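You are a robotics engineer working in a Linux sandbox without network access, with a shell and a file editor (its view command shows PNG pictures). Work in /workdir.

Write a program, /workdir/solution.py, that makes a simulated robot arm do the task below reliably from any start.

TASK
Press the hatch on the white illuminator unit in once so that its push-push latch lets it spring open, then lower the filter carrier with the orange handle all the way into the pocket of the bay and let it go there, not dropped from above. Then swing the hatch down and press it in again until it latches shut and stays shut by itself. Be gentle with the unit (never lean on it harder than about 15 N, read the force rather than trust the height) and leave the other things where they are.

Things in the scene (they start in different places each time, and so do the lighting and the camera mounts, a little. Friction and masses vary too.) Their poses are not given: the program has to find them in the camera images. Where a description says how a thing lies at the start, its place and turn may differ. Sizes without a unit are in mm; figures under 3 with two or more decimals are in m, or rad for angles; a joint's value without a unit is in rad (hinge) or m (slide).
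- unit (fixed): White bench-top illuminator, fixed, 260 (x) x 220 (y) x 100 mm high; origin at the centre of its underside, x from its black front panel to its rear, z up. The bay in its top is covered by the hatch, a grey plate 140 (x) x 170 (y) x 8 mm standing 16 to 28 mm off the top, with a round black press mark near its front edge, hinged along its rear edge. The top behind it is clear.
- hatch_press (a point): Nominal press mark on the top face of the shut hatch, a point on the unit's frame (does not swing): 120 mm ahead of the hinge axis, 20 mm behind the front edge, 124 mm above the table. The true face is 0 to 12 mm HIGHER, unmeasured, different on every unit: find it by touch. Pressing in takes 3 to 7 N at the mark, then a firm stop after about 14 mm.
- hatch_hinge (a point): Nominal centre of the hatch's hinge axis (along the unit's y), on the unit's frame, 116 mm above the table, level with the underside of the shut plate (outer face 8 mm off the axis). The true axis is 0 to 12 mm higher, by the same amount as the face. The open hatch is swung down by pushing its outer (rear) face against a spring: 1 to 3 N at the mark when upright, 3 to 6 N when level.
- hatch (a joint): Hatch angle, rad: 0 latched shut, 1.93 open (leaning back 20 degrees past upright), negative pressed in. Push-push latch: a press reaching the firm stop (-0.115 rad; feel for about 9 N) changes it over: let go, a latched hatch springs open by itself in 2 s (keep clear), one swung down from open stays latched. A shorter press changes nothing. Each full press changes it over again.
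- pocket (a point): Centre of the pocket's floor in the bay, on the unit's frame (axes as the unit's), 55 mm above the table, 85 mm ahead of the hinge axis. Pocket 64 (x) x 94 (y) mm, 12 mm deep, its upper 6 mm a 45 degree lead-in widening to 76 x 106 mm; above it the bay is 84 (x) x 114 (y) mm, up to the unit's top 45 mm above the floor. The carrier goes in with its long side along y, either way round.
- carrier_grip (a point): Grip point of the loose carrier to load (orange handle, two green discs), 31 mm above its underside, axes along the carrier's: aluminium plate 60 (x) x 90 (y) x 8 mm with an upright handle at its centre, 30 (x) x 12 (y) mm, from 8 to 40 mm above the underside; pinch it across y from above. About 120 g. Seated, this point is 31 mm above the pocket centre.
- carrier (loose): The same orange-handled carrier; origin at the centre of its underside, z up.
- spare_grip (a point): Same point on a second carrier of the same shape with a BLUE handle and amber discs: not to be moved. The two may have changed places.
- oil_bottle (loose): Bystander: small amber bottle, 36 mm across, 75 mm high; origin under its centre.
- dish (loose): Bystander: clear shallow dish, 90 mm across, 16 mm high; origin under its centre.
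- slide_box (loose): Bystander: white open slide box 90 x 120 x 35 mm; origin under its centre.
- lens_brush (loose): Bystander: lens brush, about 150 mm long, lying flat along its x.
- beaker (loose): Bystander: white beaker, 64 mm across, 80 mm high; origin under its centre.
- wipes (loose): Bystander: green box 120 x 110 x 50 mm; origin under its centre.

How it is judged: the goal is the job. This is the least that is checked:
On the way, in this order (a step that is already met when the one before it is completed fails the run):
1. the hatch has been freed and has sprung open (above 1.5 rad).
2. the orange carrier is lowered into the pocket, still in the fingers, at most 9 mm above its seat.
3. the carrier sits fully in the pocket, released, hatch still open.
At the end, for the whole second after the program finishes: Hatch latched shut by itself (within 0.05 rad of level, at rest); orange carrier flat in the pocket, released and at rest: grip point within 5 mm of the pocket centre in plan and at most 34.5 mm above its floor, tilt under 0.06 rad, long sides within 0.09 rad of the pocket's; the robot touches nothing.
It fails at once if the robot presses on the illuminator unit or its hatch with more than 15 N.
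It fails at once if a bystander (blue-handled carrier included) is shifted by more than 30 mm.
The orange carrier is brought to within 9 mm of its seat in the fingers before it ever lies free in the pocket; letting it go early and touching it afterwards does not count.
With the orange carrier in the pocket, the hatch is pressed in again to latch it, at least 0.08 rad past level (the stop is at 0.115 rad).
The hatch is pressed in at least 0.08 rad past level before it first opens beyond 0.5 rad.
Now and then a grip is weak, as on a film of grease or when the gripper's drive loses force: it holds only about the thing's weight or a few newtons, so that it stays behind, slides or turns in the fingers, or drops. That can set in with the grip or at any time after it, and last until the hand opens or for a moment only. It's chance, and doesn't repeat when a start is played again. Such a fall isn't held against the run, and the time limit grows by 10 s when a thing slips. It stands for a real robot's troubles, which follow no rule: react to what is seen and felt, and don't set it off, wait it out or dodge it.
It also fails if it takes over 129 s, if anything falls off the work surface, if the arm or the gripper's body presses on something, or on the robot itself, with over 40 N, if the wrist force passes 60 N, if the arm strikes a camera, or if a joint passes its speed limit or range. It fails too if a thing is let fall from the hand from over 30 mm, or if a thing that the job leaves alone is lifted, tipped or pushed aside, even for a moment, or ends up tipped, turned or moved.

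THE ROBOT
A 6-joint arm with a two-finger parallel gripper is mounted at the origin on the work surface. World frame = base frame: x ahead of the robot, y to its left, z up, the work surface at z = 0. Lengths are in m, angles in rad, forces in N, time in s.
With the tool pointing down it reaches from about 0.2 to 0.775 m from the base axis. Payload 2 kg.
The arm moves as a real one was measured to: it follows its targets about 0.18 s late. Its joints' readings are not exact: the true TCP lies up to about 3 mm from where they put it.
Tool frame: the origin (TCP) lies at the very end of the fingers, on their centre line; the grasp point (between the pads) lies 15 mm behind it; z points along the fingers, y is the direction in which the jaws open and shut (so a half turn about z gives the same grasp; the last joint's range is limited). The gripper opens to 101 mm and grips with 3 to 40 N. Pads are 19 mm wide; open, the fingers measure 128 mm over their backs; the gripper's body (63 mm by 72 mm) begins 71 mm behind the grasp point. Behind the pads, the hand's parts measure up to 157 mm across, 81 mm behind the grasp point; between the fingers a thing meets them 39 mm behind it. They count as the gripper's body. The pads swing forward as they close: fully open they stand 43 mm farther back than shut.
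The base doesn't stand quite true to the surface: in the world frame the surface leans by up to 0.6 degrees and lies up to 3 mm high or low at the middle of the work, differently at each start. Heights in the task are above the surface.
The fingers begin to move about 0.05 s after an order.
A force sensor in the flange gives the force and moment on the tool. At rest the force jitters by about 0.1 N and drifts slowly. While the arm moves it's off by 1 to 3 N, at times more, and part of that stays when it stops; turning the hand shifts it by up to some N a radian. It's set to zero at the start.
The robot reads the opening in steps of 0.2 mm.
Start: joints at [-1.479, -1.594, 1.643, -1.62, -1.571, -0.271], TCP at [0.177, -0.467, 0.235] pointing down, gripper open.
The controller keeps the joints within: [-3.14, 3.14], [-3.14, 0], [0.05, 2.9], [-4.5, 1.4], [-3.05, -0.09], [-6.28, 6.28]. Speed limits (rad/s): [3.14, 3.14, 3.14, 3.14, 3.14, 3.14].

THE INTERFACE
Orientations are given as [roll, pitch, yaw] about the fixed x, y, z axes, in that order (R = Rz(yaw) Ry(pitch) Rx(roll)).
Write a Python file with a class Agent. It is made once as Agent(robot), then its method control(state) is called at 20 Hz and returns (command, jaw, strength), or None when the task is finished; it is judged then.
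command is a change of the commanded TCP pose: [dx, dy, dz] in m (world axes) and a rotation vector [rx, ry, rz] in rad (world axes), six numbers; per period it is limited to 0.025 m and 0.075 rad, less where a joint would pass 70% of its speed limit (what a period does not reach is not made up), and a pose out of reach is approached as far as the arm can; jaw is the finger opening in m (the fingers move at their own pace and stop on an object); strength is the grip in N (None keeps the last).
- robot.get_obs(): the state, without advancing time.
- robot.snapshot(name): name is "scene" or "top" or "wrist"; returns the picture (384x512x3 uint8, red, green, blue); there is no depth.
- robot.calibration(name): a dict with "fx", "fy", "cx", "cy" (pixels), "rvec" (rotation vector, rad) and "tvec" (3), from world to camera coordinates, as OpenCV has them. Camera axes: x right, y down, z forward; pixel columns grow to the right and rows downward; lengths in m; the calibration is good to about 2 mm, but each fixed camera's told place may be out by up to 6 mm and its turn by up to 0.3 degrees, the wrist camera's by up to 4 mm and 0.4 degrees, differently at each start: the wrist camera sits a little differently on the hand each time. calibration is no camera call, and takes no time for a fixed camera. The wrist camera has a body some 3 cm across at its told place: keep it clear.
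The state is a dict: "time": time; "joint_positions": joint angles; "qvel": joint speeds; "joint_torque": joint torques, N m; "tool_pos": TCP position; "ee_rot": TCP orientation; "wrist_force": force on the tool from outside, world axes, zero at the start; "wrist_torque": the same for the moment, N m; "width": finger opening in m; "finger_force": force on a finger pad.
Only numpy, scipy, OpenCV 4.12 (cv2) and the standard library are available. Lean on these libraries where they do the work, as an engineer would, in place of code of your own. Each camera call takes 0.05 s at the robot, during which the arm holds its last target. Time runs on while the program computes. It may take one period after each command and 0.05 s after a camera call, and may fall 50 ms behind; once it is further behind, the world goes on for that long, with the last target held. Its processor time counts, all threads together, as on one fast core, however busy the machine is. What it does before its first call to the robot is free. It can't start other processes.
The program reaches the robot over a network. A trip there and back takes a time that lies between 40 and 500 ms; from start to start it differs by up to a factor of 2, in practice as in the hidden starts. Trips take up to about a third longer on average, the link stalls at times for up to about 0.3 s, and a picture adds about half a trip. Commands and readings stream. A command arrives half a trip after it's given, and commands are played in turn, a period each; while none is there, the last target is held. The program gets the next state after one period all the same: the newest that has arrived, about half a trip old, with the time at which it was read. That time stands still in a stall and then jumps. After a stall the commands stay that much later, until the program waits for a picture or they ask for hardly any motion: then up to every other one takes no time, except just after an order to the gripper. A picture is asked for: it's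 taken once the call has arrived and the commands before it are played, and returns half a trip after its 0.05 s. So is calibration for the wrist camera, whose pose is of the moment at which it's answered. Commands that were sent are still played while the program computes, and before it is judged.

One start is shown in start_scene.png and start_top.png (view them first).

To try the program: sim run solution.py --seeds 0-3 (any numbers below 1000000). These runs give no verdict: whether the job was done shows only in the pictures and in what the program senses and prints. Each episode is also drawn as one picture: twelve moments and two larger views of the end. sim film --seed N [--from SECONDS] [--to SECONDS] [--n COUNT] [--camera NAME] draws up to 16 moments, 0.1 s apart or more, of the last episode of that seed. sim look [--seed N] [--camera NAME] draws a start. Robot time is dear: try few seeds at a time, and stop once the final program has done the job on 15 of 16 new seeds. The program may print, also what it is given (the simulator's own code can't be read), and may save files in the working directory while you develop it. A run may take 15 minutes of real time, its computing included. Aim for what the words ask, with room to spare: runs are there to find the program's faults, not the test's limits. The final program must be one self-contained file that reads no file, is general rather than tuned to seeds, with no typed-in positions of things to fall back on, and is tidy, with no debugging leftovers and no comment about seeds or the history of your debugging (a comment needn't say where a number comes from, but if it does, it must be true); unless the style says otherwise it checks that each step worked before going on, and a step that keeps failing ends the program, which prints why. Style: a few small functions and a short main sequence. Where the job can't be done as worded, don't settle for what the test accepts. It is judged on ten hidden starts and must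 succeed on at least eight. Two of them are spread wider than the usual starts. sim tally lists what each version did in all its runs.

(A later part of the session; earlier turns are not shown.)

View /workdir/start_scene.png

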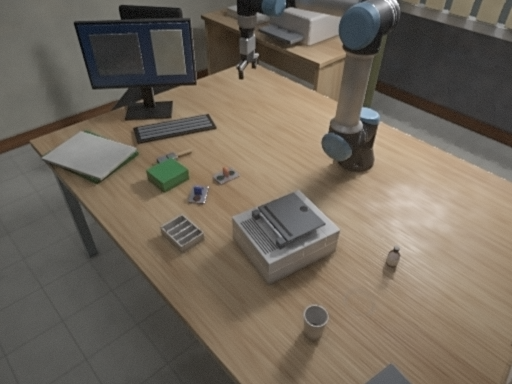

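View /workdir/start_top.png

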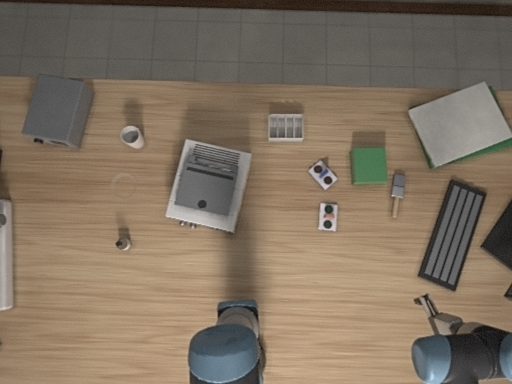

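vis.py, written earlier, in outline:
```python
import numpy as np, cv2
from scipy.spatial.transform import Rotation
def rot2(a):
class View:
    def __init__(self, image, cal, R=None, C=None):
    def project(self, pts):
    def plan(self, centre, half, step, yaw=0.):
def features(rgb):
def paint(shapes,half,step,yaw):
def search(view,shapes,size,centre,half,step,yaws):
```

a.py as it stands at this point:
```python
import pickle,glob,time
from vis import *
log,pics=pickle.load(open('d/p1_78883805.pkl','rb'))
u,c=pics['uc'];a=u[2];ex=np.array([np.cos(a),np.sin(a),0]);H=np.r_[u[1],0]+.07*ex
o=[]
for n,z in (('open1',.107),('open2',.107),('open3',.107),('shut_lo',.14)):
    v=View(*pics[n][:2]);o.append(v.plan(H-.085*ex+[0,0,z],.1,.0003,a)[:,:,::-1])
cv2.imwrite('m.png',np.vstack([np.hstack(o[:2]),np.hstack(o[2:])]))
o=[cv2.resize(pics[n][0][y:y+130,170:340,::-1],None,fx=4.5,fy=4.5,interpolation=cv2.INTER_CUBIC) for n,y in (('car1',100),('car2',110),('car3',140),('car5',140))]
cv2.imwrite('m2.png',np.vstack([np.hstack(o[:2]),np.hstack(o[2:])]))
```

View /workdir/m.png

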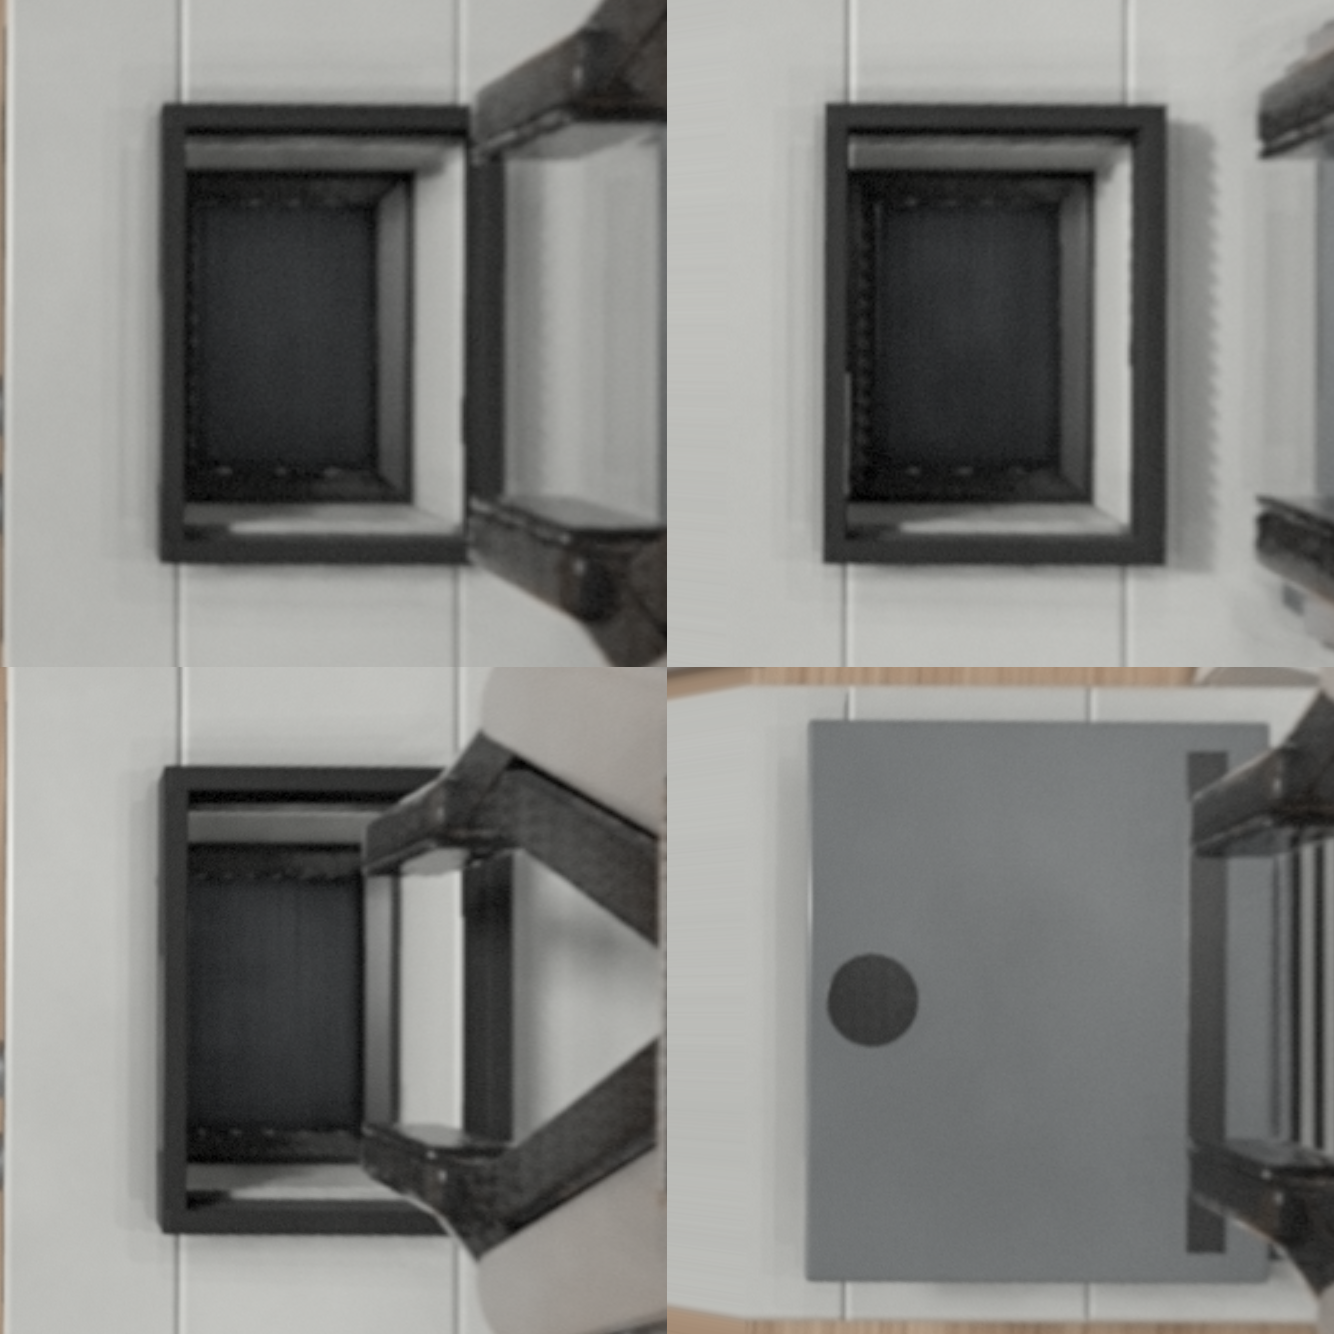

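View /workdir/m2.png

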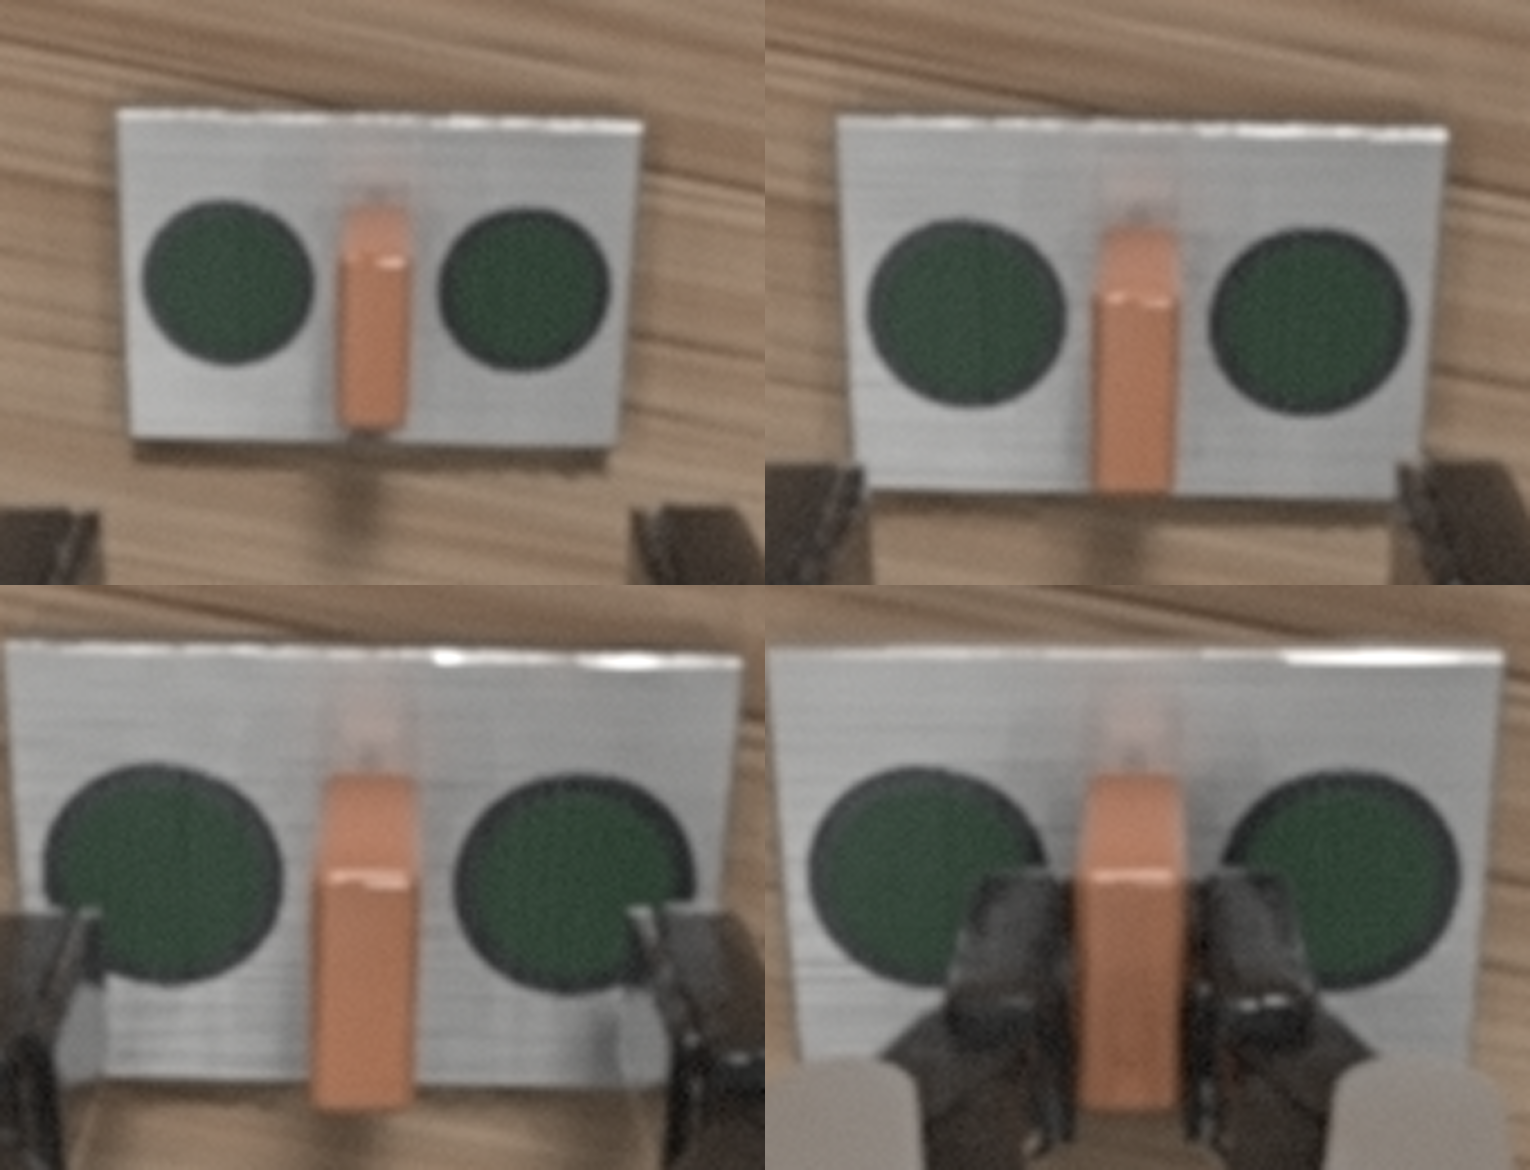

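```bash
cd /workdir; cat >> vis.py <<'E'
from scipy.optimize import least_squares
from scipy.ndimage import map_coordinates
def line(a,b,n=16):
    """Outline points a->b; the brighter side lies to the right of travel"""
    p=np.linspace(a,b,n);t=np.subtract(b,a)/np.linalg.norm(np.subtract(b,a))
    return np.c_[p,np.tile([t[1],-t[0],0],(n,1))]
def arc(c,r,a0=0,a1=2*np.pi,n=32):
    a=np.linspace(a0,a1,n,endpoint=False);N=np.c_[np.cos(a),np.sin(a),0*a]
    return np.c_[c+r*N,N]
def place(pose,P):
    return Rotation.from_euler('xyz',pose[3:]).apply(P)+pose[:3]
def find_edges(view,model,pose,reach):
    g=cv2.GaussianBlur(cv2.cvtColor(view.image,cv2.COLOR_RGB2GRAY).astype(np.float32),(0,0),.7)
    P,N=model[:,:3],model[:,3:]
    uv=view.project(place(pose,P))
    t=view.project(place(pose,P+1e-4*np.cross([0,0,1],N)))-uv
    n=np.c_[-t[:,1],t[:,0]]/np.linalg.norm(t,axis=1)[:,None]
    s=np.arange(-reach-1,reach+1.01,.25)
    q=uv[:,None]+s[None,:,None]*n[:,None]
    prof=map_coordinates(g,[q[...,1],q[...,0]],order=1,mode='nearest')
    d=prof[:,8:]-prof[:,:-8];s=s[4:-4]
    k=d.argmax(1);pk=d.max(1)
    w=np.clip(d-.6*pk[:,None],0,None)*(abs(s-s[k][:,None])<2)
    off=(w*s).sum(1)/(w.sum(1)+1e-9)
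    return uv+off[:,None]*n,n,pk>8
E
cat > a.py <<'E'
import pickle,glob,time
from vis import *
np.set_printoptions(precision=2,suppress=True,linewidth=150)
log,pics=pickle.load(open('d/p1_78883805.pkl','rb'))
u,c=pics['uc'];a=u[2];ex=np.array([np.cos(a),np.sin(a),0]);H=np.r_[u[1],0]+.07*ex
def multi(names,mk,pose,dims,show=None):
    x=np.r_[pose,dims]
    P=lambda x:np.r_[x[:3],0,0,x[3]]
    for reach in (10,6,3,2):
        E=[(View(*pics[n][:2]),n) for n in names]
        E=[(v,n,*find_edges(v,mk(n,*x[4:]),P(x),reach)) for v,n in E]
        def res(x): return np.concatenate([(((v.project(place(P(x),mk(n,*x[4:])[:,:3]))-uv)*nn).sum(1))*ok for v,n,uv,nn,ok in E])
        r=least_squares(res,x,loss='cauchy',f_scale=reach/5,x_scale=.001);x=r.x
    print(names,x[:3]*1e3,round(x[3],4),x[4:]*1e3,np.median(abs(r.fun)).round(2),np.mean([e[4].mean() for e in E]));return x
def hatch(n,w=.085,r=.014,mx=-.12):
    return np.r_[line([-.14,w-.01,0],[-.14,-w+.01,0]),line([-.13,-w,0],[-.03,-w,0]),line([-.03,w,0],[-.13,w,0]),arc([mx,0,0],r)]
for n in (['shut_hi'],['shut_lo']): multi(n,hatch,[*H[:2],.135,a],[])
multi(['shut_hi','shut_lo'],hatch,[*H[:2],.135,a],[.085,.014,-.12])
def rim(n,l=.05,w=.066):
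    m=[line([-l,-w,0],[0,-w,0]),line([0,w,0],[-l,w,0])]
    if n=='open2': m+=[line([-l,w-.01,0],[-l,-w+.01,0]),line([l,-w+.01,0],[l,w-.01,0])]
    return np.vstack(m)
B=H-.085*ex
multi(['open1','open2','open3'],rim,[*B[:2],.115,a],[.05,.066])
def top(n,f=-.1,w=.11):
    return np.r_[line([f,-w+.02,0],[f,w-.02,0]),line([.04,-w,0],[f+.03,-w,0]),line([f+.03,w,0],[.04,w,0])]
for n in ('open1','open3'):multi([n],top,[*B[:2],.1,a],[])
def car(n,s=.026,r=.015):
    return np.r_[arc([0,s,.008],r),arc([0,-s,.008],r)]
multi(['car1','car2','car3'],car,[*c[1],0,c[2]],[.026,.015])
for n in ('car1','car2','car3'):multi([n],car,[*c[1],0,c[2]],[])
E
python3 a.py
```

```text
['shut_hi'] [693.01 -20.87 138.71] -0.0526 [] 0.26 1.0
['shut_lo'] [692.7  -21.08 138.34] -0.0539 [] 0.2 1.0
['shut_hi', 'shut_lo'] [693.17 -20.91 137.75] -0.0519 [  85.27   13.86 -120.59] 0.16 1.0
['open1', 'open2', 'open3'] [607.53 -16.42 118.58] -0.057 [49.14 66.19] 0.11 1.0
['open1'] [612.49 -16.71 104.82] -0.0553 [] 0.15 1.0
['open3'] [612.59 -16.84 104.82] -0.0554 [] 0.15 1.0
['car1', 'car2', 'car3'] [ 487.64 -223.86    2.78] 0.1708 [26.18 15.36] 0.11 0.9791666666666666
['car1'] [ 486.9  -223.88    5.4 ] 0.1712 [] 0.1 1.0
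['car2'] [ 486.55 -223.97    5.84] 0.1704 [] 0.15 1.0
['car3'] [ 486.16 -223.98    6.02] 0.1691 [] 0.37 0.9375
```

```bash
cd /workdir; cat > solution.py <<'E'
"""Open the illuminator's hatch, seat the orange filter carrier, latch the hatch.

A pose is [x, y, z, roll, pitch, yaw] with z up. The "hand" frame is the tool
frame turned half about its y axis: level when the fingers point down, with the
wrist camera on its -x side. The unit's frame has its origin on the hinge axis.
Steps that take time are generators that yield one command per period.
"""
import cv2
import numpy as np
from scipy.ndimage import map_coordinates
from scipy.optimize import least_squares
from scipy.spatial.transform import Rotation

PERIOD = 0.05
TOOL_TO_HAND = Rotation.from_euler("y", np.pi)
JAW_WIDE, JAW_HANDLE, JAW_SHUT, JAW_EMPTY = 0.1, 0.04, 0.0, 0.007
GRIP_FORCE = 20.0
HALF_PAD = 0.0095

HATCH_THICKNESS = 0.008
MARK_RADIUS = 0.12      # hinge axis to press mark
POCKET_X = -0.085
BAY_DEPTH = 0.045
PRESS_TRAVEL = 0.0148   # hatch face to the fingertips at the end of a full press
LATCH_FORCE = 9.0
SEAT_FORCE = 2.0
GRASP_HEIGHT = 0.017    # fingertips above the carrier's underside
CLEAR_HEIGHT = 0.16     # above the hinge axis: out of the hatch's sweep


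class Failure(Exception):
    """A step cannot be done; the program ends."""


# ---------------------------------------------------------------- geometry

def turn(pose):
    return Rotation.from_euler("xyz", pose[3:])


def to_world(pose, points):
    return turn(pose).apply(points) + pose[:3]


def to_local(pose, points):
    return turn(pose).inv().apply(points - pose[:3])


def offset(pose, x=0.0, y=0.0, z=0.0, pitch=0.0, yaw=0.0):
    """The pose shifted along its own axes, with pitch and yaw added."""
    return np.r_[to_world(pose, [x, y, z]), pose[3:] + [0, pitch, yaw]]


def at_height(pose, z):
    return np.r_[pose[:2], z, pose[3:]]


def levelled(pose, noise=np.inf):
    """The pose with any roll or pitch smaller than `noise` taken as zero."""
    return np.r_[pose[:3], np.where(abs(pose[3:5]) < noise, 0, pose[3:5]), pose[5]]


def nearest_angle(angle, near, period):
    return near + (angle - near + period / 2) % period - period / 2


# ------------------------------------------------------------------ models
# An outline has rows [point, normal], the normal towards the brighter side.

def line(start, end, z=0.0, count=16):
    """A straight edge that is brighter on its right."""
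    dx, dy = np.subtract(end, start) / np.linalg.norm(np.subtract(end, start))
    return np.c_[np.linspace(start, end, count), np.tile([z, dy, -dx, 0], (count, 1))]


def disc(centre, radius, start=0.0, end=2 * np.pi, count=32):
    """The edge of a dark disc between two angles."""
    angles = np.linspace(start, end, count, endpoint=False)
    normals = np.c_[np.cos(angles), np.sin(angles), np.zeros(count)]
    return np.c_[centre + radius * normals, normals]


def rim_front_outline(depth):
    """What the held carrier leaves visible of the rim, whose foot is `depth` down."""
    return np.r_[line((-0.045, -0.066), (0.005, -0.066)), line((0.005, 0.066), (-0.045, 0.066)),
                 line((-0.049, 0.056), (-0.049, -0.056), z=-depth)]


HATCH_OUTLINE = np.r_[line((-0.14, 0.075), (-0.14, -0.075)), disc((-0.12, 0, 0), 0.014),
                      line((-0.13, -0.085), (-0.03, -0.085)), line((-0.03, 0.085), (-0.13, 0.085))]
RIM_OUTLINE = np.r_[rim_front_outline(0.0), line((0.049, -0.056), (0.049, 0.056))]
TOP_OUTLINE = np.r_[line((0.05, -0.11), (-0.07, -0.11)), line((-0.07, 0.11), (0.05, 0.11))]
CARRIER_OUTLINE = np.r_[disc((0, 0.026, 0.008), 0.0153), disc((0, -0.026, 0.008), 0.0153)]
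HELD_OUTLINE = np.r_[disc((0, 0.026, 0.008), 0.0153, 0.4, 4.2),
                     disc((0, -0.026, 0.008), 0.0153, -4.2, -0.4)]

# A sketch is its half size and its shapes: colour, x, y, then a radius or two half sides.
UNIT_SKETCH = 0.13, [((200, 200, 195), 0.015, 0, 0.13, 0.11), ((110, 110, 110), 0, 0, 0.07, 0.085),
                     ((45, 45, 45), -0.05, 0, 0.014), ((45, 45, 45), 0.054, 0, 0.005, 0.072),
                     ((120, 120, 120), 0.1, 0, 0.03, 0.07)]
CARRIER_SKETCH = 0.045, [((170, 170, 170), 0, 0, 0.03, 0.045), ((30, 55, 40), 0, 0.026, 0.015),
                         ((30, 55, 40), 0, -0.026, 0.015), ((210, 125, 90), 0, 0, 0.015, 0.006)]
TABLE_COLOUR = (170, 135, 105)

# How far a fit may stray from its guess, for each pose component.
LEVEL = np.array([0.05, 0.05, 0.05, 1e-5, 1e-5, 0.5])
TILTING = np.array([0.05, 0.05, 0.05, 0.5, 0.5, 0.5])
SIDEWAYS_AND_UP = np.array([1e-5, 0.05, 0.05, 1e-5, 1e-5, 0.5])


# ------------------------------------------------------------------ vision

class View:
    """A picture with its camera's intrinsics, turn (world to camera) and place."""

    def __init__(self, image, calibration, rotation=None, place=None):
        c = calibration
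        self.image = image
        self.intrinsics = np.array([[c["fx"], 0, c["cx"]], [0, c["fy"], c["cy"]], [0, 0, 1]])
        self.rotation = Rotation.from_rotvec(c["rvec"]) if rotation is None else rotation
        self.place = -self.rotation.inv().apply(c["tvec"]) if place is None else place

    def project(self, points):
        rays = self.rotation.apply(points - self.place) @ self.intrinsics.T
        return rays[:, :2] / rays[:, 2:]

    def plan(self, centre, half, step):
        """The level square about `centre` as seen from above, columns along x."""
        n = round(half / step)
        corner = np.subtract(centre, [n * step, n * step, 0]) - self.place
        axes = np.c_[[step, 0, 0], [0, step, 0], corner]
        return cv2.warpPerspective(
            self.image, self.intrinsics @ self.rotation.as_matrix() @ axes, (2 * n + 1,) * 2,
            flags=cv2.INTER_LINEAR | cv2.WARP_INVERSE_MAP, borderValue=TABLE_COLOUR)


def paint(sketch, step, yaw):
    half, shapes = sketch
    n = 2 * round(half / step) + 1
    ticks = (np.arange(3 * n) - (3 * n - 1) / 2) * step / 3
    local = (ticks + 1j * ticks[:, None]) * np.exp(-1j * yaw)
    image = np.full(local.shape + (3,), TABLE_COLOUR, np.uint8)
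    for colour, x, y, *size in shapes:
        d = local - complex(x, y)
        round_shape = len(size) == 1
        image[abs(d) < size[0] if round_shape
              else (abs(d.real) < size[0]) & (abs(d.imag) < size[1])] = colour
    return cv2.resize(image, (n, n), interpolation=cv2.INTER_AREA)


def shade_and_green(image):
    r, g, b = cv2.split(np.log(image.astype(np.float32) + 15))
    return cv2.merge([(r + g + b) / 3, 2 * (g - r)])


def search(view, sketch, centre, half, step, yaws):
    """Best match of a sketch on the level square about `centre`: (score, pose)."""
    plan = shade_and_green(view.plan(centre, half + sketch[0], step))
    matches = []
    for yaw in yaws:
        scores = cv2.matchTemplate(plan, shade_and_green(paint(sketch, step, yaw)),
                                   cv2.TM_CCOEFF_NORMED)
        _, score, _, at = cv2.minMaxLoc(scores)
        xy = centre[:2] + (np.array(at) - len(scores) // 2) * step
        matches.append((score, np.r_[xy, centre[2], 0, 0, yaw]))
    return max(matches, key=lambda match: match[0])


def find_edges(view, shade, outline, pose, reach):
    """Strongest rise in shade within `reach` pixels: (pixels, normals, which are clear)."""
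    points, along = outline[:, :3], np.cross([0, 0, 1], outline[:, 3:])
    pixels = view.project(to_world(pose, points))
    tangents = view.project(to_world(pose, points + 1e-4 * along)) - pixels
    normals = np.c_[-tangents[:, 1], tangents[:, 0]] / np.linalg.norm(tangents, axis=1)[:, None]
    steps = np.arange(-reach - 1, reach + 1.01, 0.25)
    samples = pixels[:, None] + steps[:, None] * normals[:, None]
    profiles = map_coordinates(shade, [samples[..., 1], samples[..., 0]], order=1, mode="nearest")
    rises, steps = profiles[:, 8:] - profiles[:, :-8], steps[4:-4]
    peaks = rises.max(axis=1)
    weights = np.clip(rises - 0.6 * peaks[:, None], 0, None)
    weights *= abs(steps - steps[rises.argmax(axis=1), None]) < 2
    shifts = weights @ steps / (weights.sum(axis=1) + 1e-9)
    return pixels + shifts[:, None] * normals, normals, peaks > 5


def fit(view, outline, guess, freedom=LEVEL, reaches=(12, 6, 3)):
    """The pose that lays the outline on the picture's edges, or None if it is not there."""
    blue = cv2.GaussianBlur(view.image[..., 2].astype(np.float32), (0, 0), 0.7)
    pose = guess
    for reach in reaches:
        edges, normals, clear = find_edges(view, blue, outline, pose, reach)

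        def misses(trial):
            gaps = ((view.project(to_world(trial, outline[:, :3])) - edges) * normals).sum(axis=1)
            return np.r_[gaps * clear, (trial - guess) / freedom]

        result = least_squares(misses, pose, loss="soft_l1", f_scale=reach / 10,
                               x_scale=freedom, max_nfev=15)
        pose = result.x
    return pose if np.mean(clear & (abs(result.fun[:-6]) < 1)) > 0.75 else None


def spot_unit(view):
    """Rough pose of the shut hatch's face over the hinge axis."""
    _, pose = search(view, UNIT_SKETCH, [0.5, 0, 0.13], 0.4, 0.006, np.arange(-1.6, 1.6, 0.1))
    score, pose = search(view, UNIT_SKETCH, pose[:3], 0.015, 0.003,
                         pose[5] + np.arange(-0.1, 0.11, 0.02))
    if score < 0.5:
        raise Failure("the unit is not to be seen")
    return offset(pose, x=0.07)


def spot_carrier(view, centre, half, step, heights):
    """Rough pose of the orange carrier at one of the heights, or None."""
    yaws = np.linspace(-np.pi / 2, np.pi / 2, 16, endpoint=False)
    score, pose = max((search(view, CARRIER_SKETCH, [*centre[:2], z + 0.008], half, step, yaws)
                       for z in heights), key=lambda match: match[0])
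    return offset(pose, z=-0.008) if score > 0.55 else None


# --------------------------------------------------------------------- arm

class Arm:
    """The commanded hand pose and jaw, the newest state, and the wrist camera."""

    def __init__(self, robot):
        self.robot = robot
        self.state = robot.get_obs()
        self.jaw = JAW_WIDE
        self.pose = self.measured(near=np.pi / 2)
        self.home = self.pose
        self.calibration = robot.calibration("wrist")
        told = View(None, self.calibration)
        self.eye_place = to_local(self.pose, told.place)
        self.eye_turn = told.rotation * turn(self.pose)

    def measured(self, near):
        angles = (Rotation.from_euler("xyz", self.state["ee_rot"]) * TOOL_TO_HAND).as_euler("xyz")
        return np.r_[self.state["tool_pos"], angles[:2], nearest_angle(angles[2], near, 2 * np.pi)]

    def step(self, pose):
        change = np.r_[pose[:3] - self.pose[:3], (turn(pose) * turn(self.pose).inv()).as_rotvec()]
        self.pose = pose
        yield change, self.jaw, GRIP_FORCE

    def wait(self, seconds):
        for _ in range(round(seconds / PERIOD)):
            yield from self.step(self.pose)

    def glide(self, goal, speed=0.25, halt=lambda: False):
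        """Send a smooth straight move, without waiting for the arm to follow."""
        start, change = self.pose, goal - self.pose
        seconds = max(np.linalg.norm(change[:3]) / speed, np.linalg.norm(change[3:]) / 0.8, 0.4)
        for phase in np.linspace(0, np.pi, int(seconds / PERIOD) + 2)[1:]:
            if halt():
                return
            yield from self.step(start + change * (1 - np.cos(phase)) / 2)

    def settle(self):
        """Wait for the arm to arrive, making up once for motion the controller cut short."""
        goal = self.pose
        for _ in range(2):
            for _ in range(round(2.0 / PERIOD)):
                error = self.measured(goal[5]) - goal
                if np.linalg.norm(error[:3]) < 0.0008 and np.linalg.norm(error[3:]) < 0.005:
                    return
                yield from self.step(goal)
            self.pose = self.measured(goal[5])
            yield from self.glide(goal, 0.05)
        raise Failure(f"the arm cannot get to {goal.round(3)}")

    def move(self, goal, speed=0.25):
        yield from self.glide(goal, speed)
        yield from self.settle()

    def set_jaw(self, opening):
        """Open or close the fingers and wait until they have stopped."""
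        self.jaw = opening
        yield from self.wait(0.7)
        for _ in range(10):
            before = self.state["width"]
            yield from self.wait(0.2)
            if abs(self.state["width"] - before) < 0.0005:
                return

    def mean_force(self):
        readings = []
        for _ in range(5):
            yield from self.step(self.pose)
            readings.append(self.state["wrist_force"])
        return np.mean(readings, axis=0)

    def is_empty(self):
        return self.state["width"] < JAW_EMPTY

    def look(self):
        """A wrist picture; the arm must have settled."""
        image = self.robot.snapshot("wrist")
        self.state = self.robot.get_obs()
        hand = self.measured(self.pose[5])
        return View(image, self.calibration, self.eye_turn * turn(hand).inv(),
                    to_world(hand, self.eye_place))

    def look_from_top(self):
        return View(self.robot.snapshot("top"), self.robot.calibration("top"))

    def feel_down(self, zero, force, gain, lowest):
        """Sink until `force` holds at rest: the force felt, or None on reaching `lowest`.

        The speed falls as the force builds (`gain` in m/s per N), so that the commands
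        still under way add little. The hand also gives way to sideways force.
        """
        felt, read_at = np.zeros(3), None
        while self.pose[2] > lowest:
            felt += 0.6 * (self.state["wrist_force"] - zero - felt)
            if felt[2] > force or np.linalg.norm(felt) > force + 3:
                yield from self.wait(0.5)
                felt = (yield from self.mean_force()) - zero
                if felt[2] > force - 0.3 or np.linalg.norm(felt) > force + 3:
                    return felt
            stalled, read_at = self.state["time"] == read_at, self.state["time"]
            speed = np.r_[4e-5 * felt[:2], -gain * (force + 1.5 - max(felt[2], 0)), 0, 0, 0]
            yield from self.step(self.pose if stalled else self.pose + speed * PERIOD)
        return None


# ------------------------------------------------------------------- hatch

def overview(hinge):
    return offset(hinge, x=-0.05, z=CLEAR_HEIGHT)


def locate_hinge(arm, face):
    """Measure the shut hatch from two sides, which also shows where the camera really sits."""
    hands, faces = [], []
    for hand in (offset(face, x=-0.07, z=0.15, yaw=np.pi / 2), offset(face, x=-0.05, z=0.15)):
        yield from arm.move(hand)
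        seen = fit(arm.look(), HATCH_OUTLINE, face, reaches=(16, 10, 6, 3))
        if seen is None:
            raise Failure("the wrist camera does not find the shut hatch")
        hands.append(turn(hand).as_matrix()[:2, :2])
        faces.append(seen)
    error = np.linalg.solve(hands[0] - hands[1], (faces[0] - faces[1])[:2])
    arm.eye_place[:2] -= error
    faces[1][:2] -= hands[1] @ error
    return offset(faces[1], z=-HATCH_THICKNESS)


def press_hatch(arm, hinge, zero, force):
    """Press to the firm stop, then get clear. Returns the height of the stop."""
    felt = yield from arm.feel_down(zero, force, 5.5e-4, hinge[2] - 0.02)
    stop = arm.state["tool_pos"][2]
    yield from arm.glide(offset(arm.pose, z=0.02), 0.04)
    yield from arm.glide(offset(arm.pose, x=-0.06, z=0.035), 0.1)
    yield from arm.glide(at_height(arm.pose, hinge[2] + CLEAR_HEIGHT), 0.15)
    if felt is None:
        raise Failure("the hatch's stop was not felt")
    arm.jaw = JAW_WIDE
    yield from arm.wait(0.5)
    yield from arm.move(overview(hinge))
    return stop


def is_shut(view, hinge):
    face = offset(hinge, z=HATCH_THICKNESS)
    seen = fit(view, HATCH_OUTLINE, face)
    return seen is not None and np.linalg.norm((seen - face)[:3]) < 0.006


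def see_bay(view, hinge):
    """Poses of the bay's rim and of the unit's top about it, or None if the bay is covered."""
    rim = fit(view, RIM_OUTLINE, offset(hinge, x=POCKET_X, z=-0.012), reaches=(6, 3, 3))
    if rim is None:
        return None
    top = fit(view, TOP_OUTLINE, at_height(rim, 0.1), SIDEWAYS_AND_UP, reaches=(6, 3))
    if top is None:
        raise Failure("the edges of the unit's top are not to be seen")
    return rim, at_height(rim, top[2])


def open_hatch(arm, hinge):
    """Returns the poses of the hinge (its height now found by touch), the rim and the top."""
    for force in LATCH_FORCE + np.arange(3) * 0.75:
        arm.jaw = JAW_SHUT
        yield from arm.move(offset(hinge, x=-MARK_RADIUS - 0.003, z=HATCH_THICKNESS + 0.012), 0.15)
        yield from arm.wait(0.2)
        zero = yield from arm.mean_force()
        stop = yield from press_hatch(arm, hinge, zero, force)
        view = arm.look()
        bay = see_bay(view, hinge)
        if bay is not None:
            rise = stop + PRESS_TRAVEL - HATCH_THICKNESS - hinge[2]
            arm.eye_place[2] += rise
            return [offset(pose, z=rise) for pose in (hinge, *bay)]
        if not is_shut(view, hinge):
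            raise Failure("the hatch is neither open nor shut")
    raise Failure("the hatch does not spring open")


def pushing_pose(hinge, angle):
    """Hand pose with the fingertips' front edge on the outer face of the hatch at `angle`.

    Towards upright the hand leans back to the robot, which keeps it well within reach.
    """
    upright = min(angle / (np.pi / 2), 1)
    radius = MARK_RADIUS + HALF_PAD * (1 - upright)
    edge = offset(offset(hinge, pitch=angle), x=-radius, z=HATCH_THICKNESS)
    return offset(np.r_[edge[:4], -0.25 * upright, edge[5]], x=HALF_PAD)


def swing_hatch_down(arm, hinge, zero):
    behind = pushing_pose(hinge, 2.15)
    yield from arm.glide(at_height(behind, hinge[2] + CLEAR_HEIGHT), 0.15)
    yield from arm.move(behind, 0.08)
    for phase in np.linspace(0, np.pi, round(5.0 / PERIOD)):
        if np.linalg.norm(arm.state["wrist_force"] - zero) > 12:
            yield from arm.move(offset(arm.pose, z=0.04), 0.1)
            raise Failure("the hatch is blocked")
        yield from arm.step(pushing_pose(hinge, 2.15 * (1 + np.cos(phase)) / 2))


def close_hatch(arm, hinge):
    yield from arm.glide(at_height(arm.pose, hinge[2] + CLEAR_HEIGHT), 0.15)
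    for force in LATCH_FORCE + np.arange(3) * 0.75:
        arm.jaw = JAW_SHUT
        yield from arm.move(overview(hinge))
        yield from arm.wait(0.2)
        zero = yield from arm.mean_force()
        yield from swing_hatch_down(arm, hinge, zero)
        yield from press_hatch(arm, hinge, zero, force)
        view = arm.look()
        if is_shut(view, hinge):
            return
        if see_bay(view, hinge) is None:
            raise Failure("the hatch is neither open nor shut")
        print("the hatch did not latch")
    raise Failure("the hatch does not stay shut")


# ----------------------------------------------------------------- carrier

def facing_away_from_hatch(carrier, hinge):
    """The carrier's pose, either way round, with little wrist turn and the camera off the hatch."""
    def cost(pose):
        x, y, _ = to_local(hinge, to_world(pose, [-0.083, 0, 0]))
        return abs(pose[5] - hinge[5]) + 10 * (abs(y) < 0.13 and -0.05 < x < 0.1)

    pose = np.r_[carrier[:5], nearest_angle(carrier[5], hinge[5], np.pi)]
    return min(pose, offset(pose, yaw=-np.copysign(np.pi, pose[5] - hinge[5])), key=cost)


def see_held(view, hand):
    """Pose of the carrier in the fingers, which it may have slid or turned in, or None."""
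    for slide, pitch in ((0, 0), (0.012, 0), (0, 0.25), (0, -0.25)):
        guess = offset(offset(hand, z=0.012, pitch=pitch), z=-0.012 - GRASP_HEIGHT - slide)
        seen = fit(view, HELD_OUTLINE, guess, TILTING)
        if seen is not None:
            return levelled(seen, noise=0.05)
    return None


def pick_carrier(arm, rough, hinge):
    """Take the carrier and lift it a little. Returns whether it is held well."""
    rough = facing_away_from_hatch(rough, hinge)
    above = offset(rough, x=0.015, z=0.12)
    arm.jaw = JAW_HANDLE
    if np.linalg.norm((above - arm.pose)[:2]) > 0.03 or abs(above[5] - arm.pose[5]) > 0.3:
        yield from arm.glide(at_height(above, arm.pose[2]))
    yield from arm.move(above)
    view = arm.look()
    rough = spot_carrier(view, rough, 0.03, 0.002, [rough[2]])
    carrier = None if rough is None else fit(view, CARRIER_OUTLINE, np.r_[
        rough[:5], nearest_angle(rough[5], above[5], np.pi)], TILTING)
    if carrier is None or np.linalg.norm(carrier[3:5]) > 0.6:
        return False
    grasp = offset(levelled(carrier, noise=0.1), z=GRASP_HEIGHT)
    yield from arm.glide(offset(grasp, z=0.04), 0.15)
    yield from arm.move(grasp, 0.05)
    yield from arm.set_jaw(JAW_SHUT)
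    yield from arm.move(at_height(grasp, grasp[2] + 0.015), 0.03)
    held = None if arm.is_empty() else see_held(arm.look(), arm.pose)
    risen = 0 if held is None else held[2] - carrier[2]
    if risen > 0.01:
        return True
    yield from arm.move(at_height(arm.pose, arm.pose[2] - max(risen - 0.001, 0)), 0.02)
    yield from arm.set_jaw(JAW_HANDLE)
    return False


def carry_to_bay(arm, hinge):
    """Bring the carrier over the bay, round the open hatch. Returns whether it is still held."""
    hover = offset(hinge, x=POCKET_X, z=GRASP_HEIGHT + 0.02)
    x, y, _ = to_local(hinge, arm.pose[:3])
    route = [at_height(arm.pose, hover[2]), hover]
    if x > POCKET_X + 0.02 and abs(y) > 0.11:
        route.insert(1, offset(hover, y=np.copysign(max(abs(y), 0.18), y)))
    for waypoint in route:
        yield from arm.glide(waypoint, 0.15, halt=arm.is_empty)
    yield from arm.settle()
    return not arm.is_empty()


def hand_for(hand, carrier, goal):
    """The hand pose that takes the held carrier from its present pose to `goal`."""
    change = turn(goal) * turn(carrier).inv()
    angles = (change * turn(hand)).as_euler("xyz")
    return np.r_[goal[:3] + change.apply(hand[:3] - carrier[:3]), angles]


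def is_seated(carrier, pocket):
    if carrier is None:
        return False
    x, y, z = to_local(pocket, carrier[:3])
    return np.hypot(x, y) < 0.0045 and z < 0.004 and np.linalg.norm(carrier[3:5]) < 0.07


def seat_carrier(arm, rim, top):
    """Lower the carrier onto the pocket's floor and let go. Returns whether it is seated."""
    hover, nudge = arm.pose, np.zeros(6)
    for _ in range(3):
        view = arm.look()
        carrier = None if arm.is_empty() else see_held(view, arm.pose)
        if carrier is None:
            return False
        seen = fit(view, rim_front_outline(rim[2] - top[2]), rim, reaches=(6, 3))
        pocket = at_height(rim if seen is None else seen, top[2] - BAY_DEPTH)
        seat = hand_for(arm.pose, carrier, pocket + nudge)
        yield from arm.glide(at_height(seat, hover[2]))
        yield from arm.move(at_height(seat, seat[2] + 0.03), 0.08)
        carrier = None if arm.is_empty() else see_held(arm.look(), arm.pose)
        if carrier is None:
            return False
        seat = hand_for(arm.pose, carrier, pocket + nudge)
        yield from arm.move(at_height(seat, seat[2] + 0.012), 0.03)
        yield from arm.wait(0.2)
        zero = yield from arm.mean_force()
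        felt = yield from arm.feel_down(zero, SEAT_FORCE, 1e-3, seat[2] + 0.005)
        if felt is None:
            felt = yield from arm.feel_down(zero, SEAT_FORCE, 4e-4, seat[2] - 0.005)
        yield from arm.settle()
        if arm.is_empty():
            return False
        if is_seated(see_held(arm.look(), arm.pose), pocket):
            yield from arm.set_jaw(JAW_HANDLE)
            yield from arm.move(at_height(arm.pose, pocket[2] + 0.1), 0.08)
            return is_seated(fit(arm.look(), CARRIER_OUTLINE, pocket, TILTING), pocket)
        print("the carrier stopped short of its seat")
        if felt is not None:
            nudge[:2] += 0.0015 * felt[:2] / max(np.linalg.norm(felt[:2]), 1)
        yield from arm.move(at_height(arm.pose, hover[2]), 0.08)
    raise Failure("the carrier does not go into the pocket")


def refind_carrier(arm, hinge, top):
    """Look for the carrier below the hand, then all over: on the table, in the bay, on the unit."""
    if not arm.is_empty() and arm.jaw == JAW_SHUT:
        raise Failure("the carrier is in the fingers but cannot be made out")
    heights = [0, top[2] - BAY_DEPTH, top[2] + 0.005]
    below = arm.pose
    arm.jaw = JAW_HANDLE
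    yield from arm.glide(at_height(below, below[2] + 0.03), 0.1)
    yield from arm.glide(at_height(levelled(below), hinge[2] + CLEAR_HEIGHT))
    yield from arm.set_jaw(JAW_WIDE)
    rough = spot_carrier(arm.look(), below, 0.15, 0.003, heights)
    if rough is None:
        yield from arm.move(at_height(arm.home, arm.pose[2]))
        rough = spot_carrier(arm.look_from_top(), below, 0.35, 0.004, heights)
    if rough is None:
        raise Failure("the carrier is lost from sight or does not stand upright")
    return rough


def load_carrier(arm, rough, hinge, rim, top):
    for _ in range(4):
        if ((yield from pick_carrier(arm, rough, hinge))
                and (yield from carry_to_bay(arm, hinge))
                and (yield from seat_carrier(arm, rim, top))):
            return
        print("the carrier was missed or has slipped")
        rough = yield from refind_carrier(arm, hinge, top)
    raise Failure("the carrier cannot be loaded")


# -------------------------------------------------------------------- main

def job(arm):
    view = arm.look_from_top()
    face = spot_unit(view)
    carrier = spot_carrier(view, [0.45, 0], 0.55, 0.004, [0])
    if carrier is None:
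        raise Failure("the orange carrier is not to be seen")
    hinge = yield from locate_hinge(arm, face)
    hinge, rim, top = yield from open_hatch(arm, hinge)
    yield from load_carrier(arm, carrier, hinge, rim, top)
    yield from close_hatch(arm, hinge)
    print("done: the carrier is seated and the hatch is latched")


class Agent:
    def __init__(self, robot):
        self.arm = Arm(robot)
        self.steps = job(self.arm)

    def control(self, state):
        self.arm.state = state
        try:
            return next(self.steps, None)
        except Failure as failure:
            print(f"stopped: {failure}")
            return None
E
cat > devtail.py <<'E'

# ---- development logging
import pickle, functools
np.set_printoptions(precision=2,suppress=True,linewidth=170)
LOG=[];PICS=[];TAG=['']
def mm(p): return None if p is None else np.r_[p[:3]*1e3,np.degrees(p[3:])]
_fit=fit
def fit(view,outline,guess,*a,**k):
    r=_fit(view,outline,guess,*a,**k)
    n=[k for k,v in globals().items() if v is outline]
    print('  fit',n[0][:-8] if n else 'rimfront',mm(r), '' if r is None else mm(r-guess)[:3]);return r
_search=search
def search(*a):
    r=_search(*a);print('  search',round(r[0],2),mm(r[1]));return r
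_look=Arm.look
def look(s):
    v=_look(s);PICS.append((v.image,v.intrinsics,v.rotation.as_rotvec(),v.place,s.pose,s.state['time']));return v
Arm.look=look
_feel=Arm.feel_down
def feel(s,zero,force,gain,lowest):
    i=len(LOG);t=s.state['time']
    r=yield from _feel(s,zero,force,gain,lowest)
    F=np.array([l[1]['wrist_force']-zero for l in LOG[i:]]+[np.zeros(3)])
    print('  feel',r,'z',round(s.state['tool_pos'][2]*1e3,2),'lowest',round(lowest*1e3,2),'peak',np.linalg.norm(F,axis=1).max().round(1),'dt',round(s.state['time']-t,1));return r
Arm.feel_down=feel
def wrap(name):
    f=globals()[name]
    def g(arm,*a):
        TAG[0]=name;print(round(arm.state['time'],1),name,'eye',arm.eye_place*1e3)
        return (yield from f(arm,*a))
    globals()[name]=g
for n in 'locate_hinge open_hatch press_hatch pick_carrier carry_to_bay seat_carrier refind_carrier close_hatch swing_hatch_down'.split(): wrap(n)
_Agent=Agent
class Agent(_Agent):
    def control(s,st):
        c=super().control(st)
        LOG.append((TAG[0],st,s.arm.pose))
        if c is None:
            k=int(PICS[0][0].sum())%100000;print('id',k);pickle.dump((LOG,PICS),open(f'/workdir/d/r_{k}.pkl','wb'))
        return c
E
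cat solution.py devtail.py > dev.py; sim run dev.py --seeds 0
```

```text
seed 0: ran (105.38 s, 0.31 s of it while the program computed)
  peaks (forces smoothed over 0.04 s; joint_speed as a share of its limit): {'wrist_N': 14.32, 'joint_speed': 0.38}
  printed:
      search 0.83 [626.   -18.   130.     0.     0.    -5.73]
      search 0.83 [626.   -18.   130.     0.     0.    -3.44]
      search 0.83 [ 490.   -224.      8.      0.      0.     11.25]
    0.2 locate_hinge eye [-83.16   3.62 173.24]
      fit HATCH [691.47 -19.1  138.93  -0.    -0.    -3.34] [-4.4   3.09  8.93]
      fit HATCH [692.89 -20.8  138.87   0.    -0.    -3.  ] [-2.98  1.39  8.87]
    7.9 open_hatch eye [-84.73   3.67 173.24]
    10.0 press_hatch eye [-84.73   3.67 173.24]
      feel [-4.43  3.02 11.57] z 124.7 lowest 110.87 peak 12.9 dt 6.8
      fit RIM [605.84 -16.04 119.54   0.    -0.    -3.22] [-0.61  0.17  0.67]
      fit TOP [605.84 -16.21 105.01   0.    -0.    -2.99] [-0.   -0.17  5.01]
    21.2 pick_carrier eye [-84.73   3.67 173.87]
      search 0.88 [ 486.   -224.      8.      0.      0.     11.25]
      fit CARRIER [ 485.54 -224.05    4.11    0.81    2.69   10.09] [-0.46 -0.05  4.11]
      fit HELD [ 485.14 -223.4    19.66    0.2    -0.18   10.24] [-0.41  0.65  0.55]
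    28.8 carry_to_bay eye [-84.73   3.67 173.87]
    32.1 seat_carrier eye [-84.73   3.67 173.87]
      fit HELD [606.21 -15.56 152.    -0.04  -0.15  -2.96] [-0.24  0.65  0.49]
      fit rimfront [606.3  -16.27 119.82   0.    -0.    -3.33] [ 0.46 -0.23 -0.35]
      fit HELD [606.31 -16.26  90.56  -0.08  -0.23  -3.34] [-0.22  0.67  0.42]
      feel None z 83.79 lowest 82.22 peak 1.6 dt 2.2
      feel [-1.09 -0.3   6.85] z 77.74 lowest 72.22 peak 7.2 dt 4.7
      fit HELD [606.49 -16.23  61.24   0.12  -0.5   -3.33] [-0.03  0.7   0.89]
      fit CARRIER [606.28 -16.29  61.2    0.66   1.    -3.34] [-0.01 -0.02  0.57]
    47.3 close_hatch eye [-84.73   3.67 173.87]
    49.8 swing_hatch_down eye [-84.73   3.67 173.87]
    57.1 press_hatch eye [-84.73   3.67 173.87]
      feel [-2.45  3.37 11.56] z 125.52 lowest 111.5 peak 12.5 dt 5.8
      fit HATCH None 
      fit RIM [605.83 -16.01 120.37   0.    -0.    -3.23] [-0.62  0.21  0.87]
      fit TOP [605.83 -16.21 105.57   0.    -0.    -3.02] [-0.   -0.2   5.57]
    the hatch did not latch
    68.3 swing_hatch_down eye [-84.73   3.67 173.87]
    75.6 press_hatch eye [-84.73   3.67 173.87]
      feel [-2.34  3.61 12.75] z 125.25 lowest 111.5 peak 13.6 dt 6.0
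      fit HATCH None 
      fit RIM [605.85 -16.01 120.37   0.    -0.    -3.22] [-0.6   0.2   0.86]
      fit TOP [605.85 -16.22 105.57   0.    -0.    -3.03] [-0.   -0.2   5.57]
    the hatch did not latch
    86.8 swing_hatch_down eye [-84.73   3.67 173.87]
    94.2 press_hatch eye [-84.73   3.67 173.87]
      feel [-2.25  4.05 14.48] z 124.77 lowest 111.5 peak 15.5 dt 5.3
      fit HATCH None 
      fit RIM [605.82 -16.01 120.35   0.    -0.    -3.23] [-0.62  0.21  0.85]
      fit TOP [605.82 -16.2  105.58   0.    -0.    -3.03] [-0.   -0.19  5.58]
    the hatch did not latch
    stopped: the hatch does not stay shut
    id 67324
seed 0 drawn, picture: /workdir/pics/film_20_0.png
1 run
```

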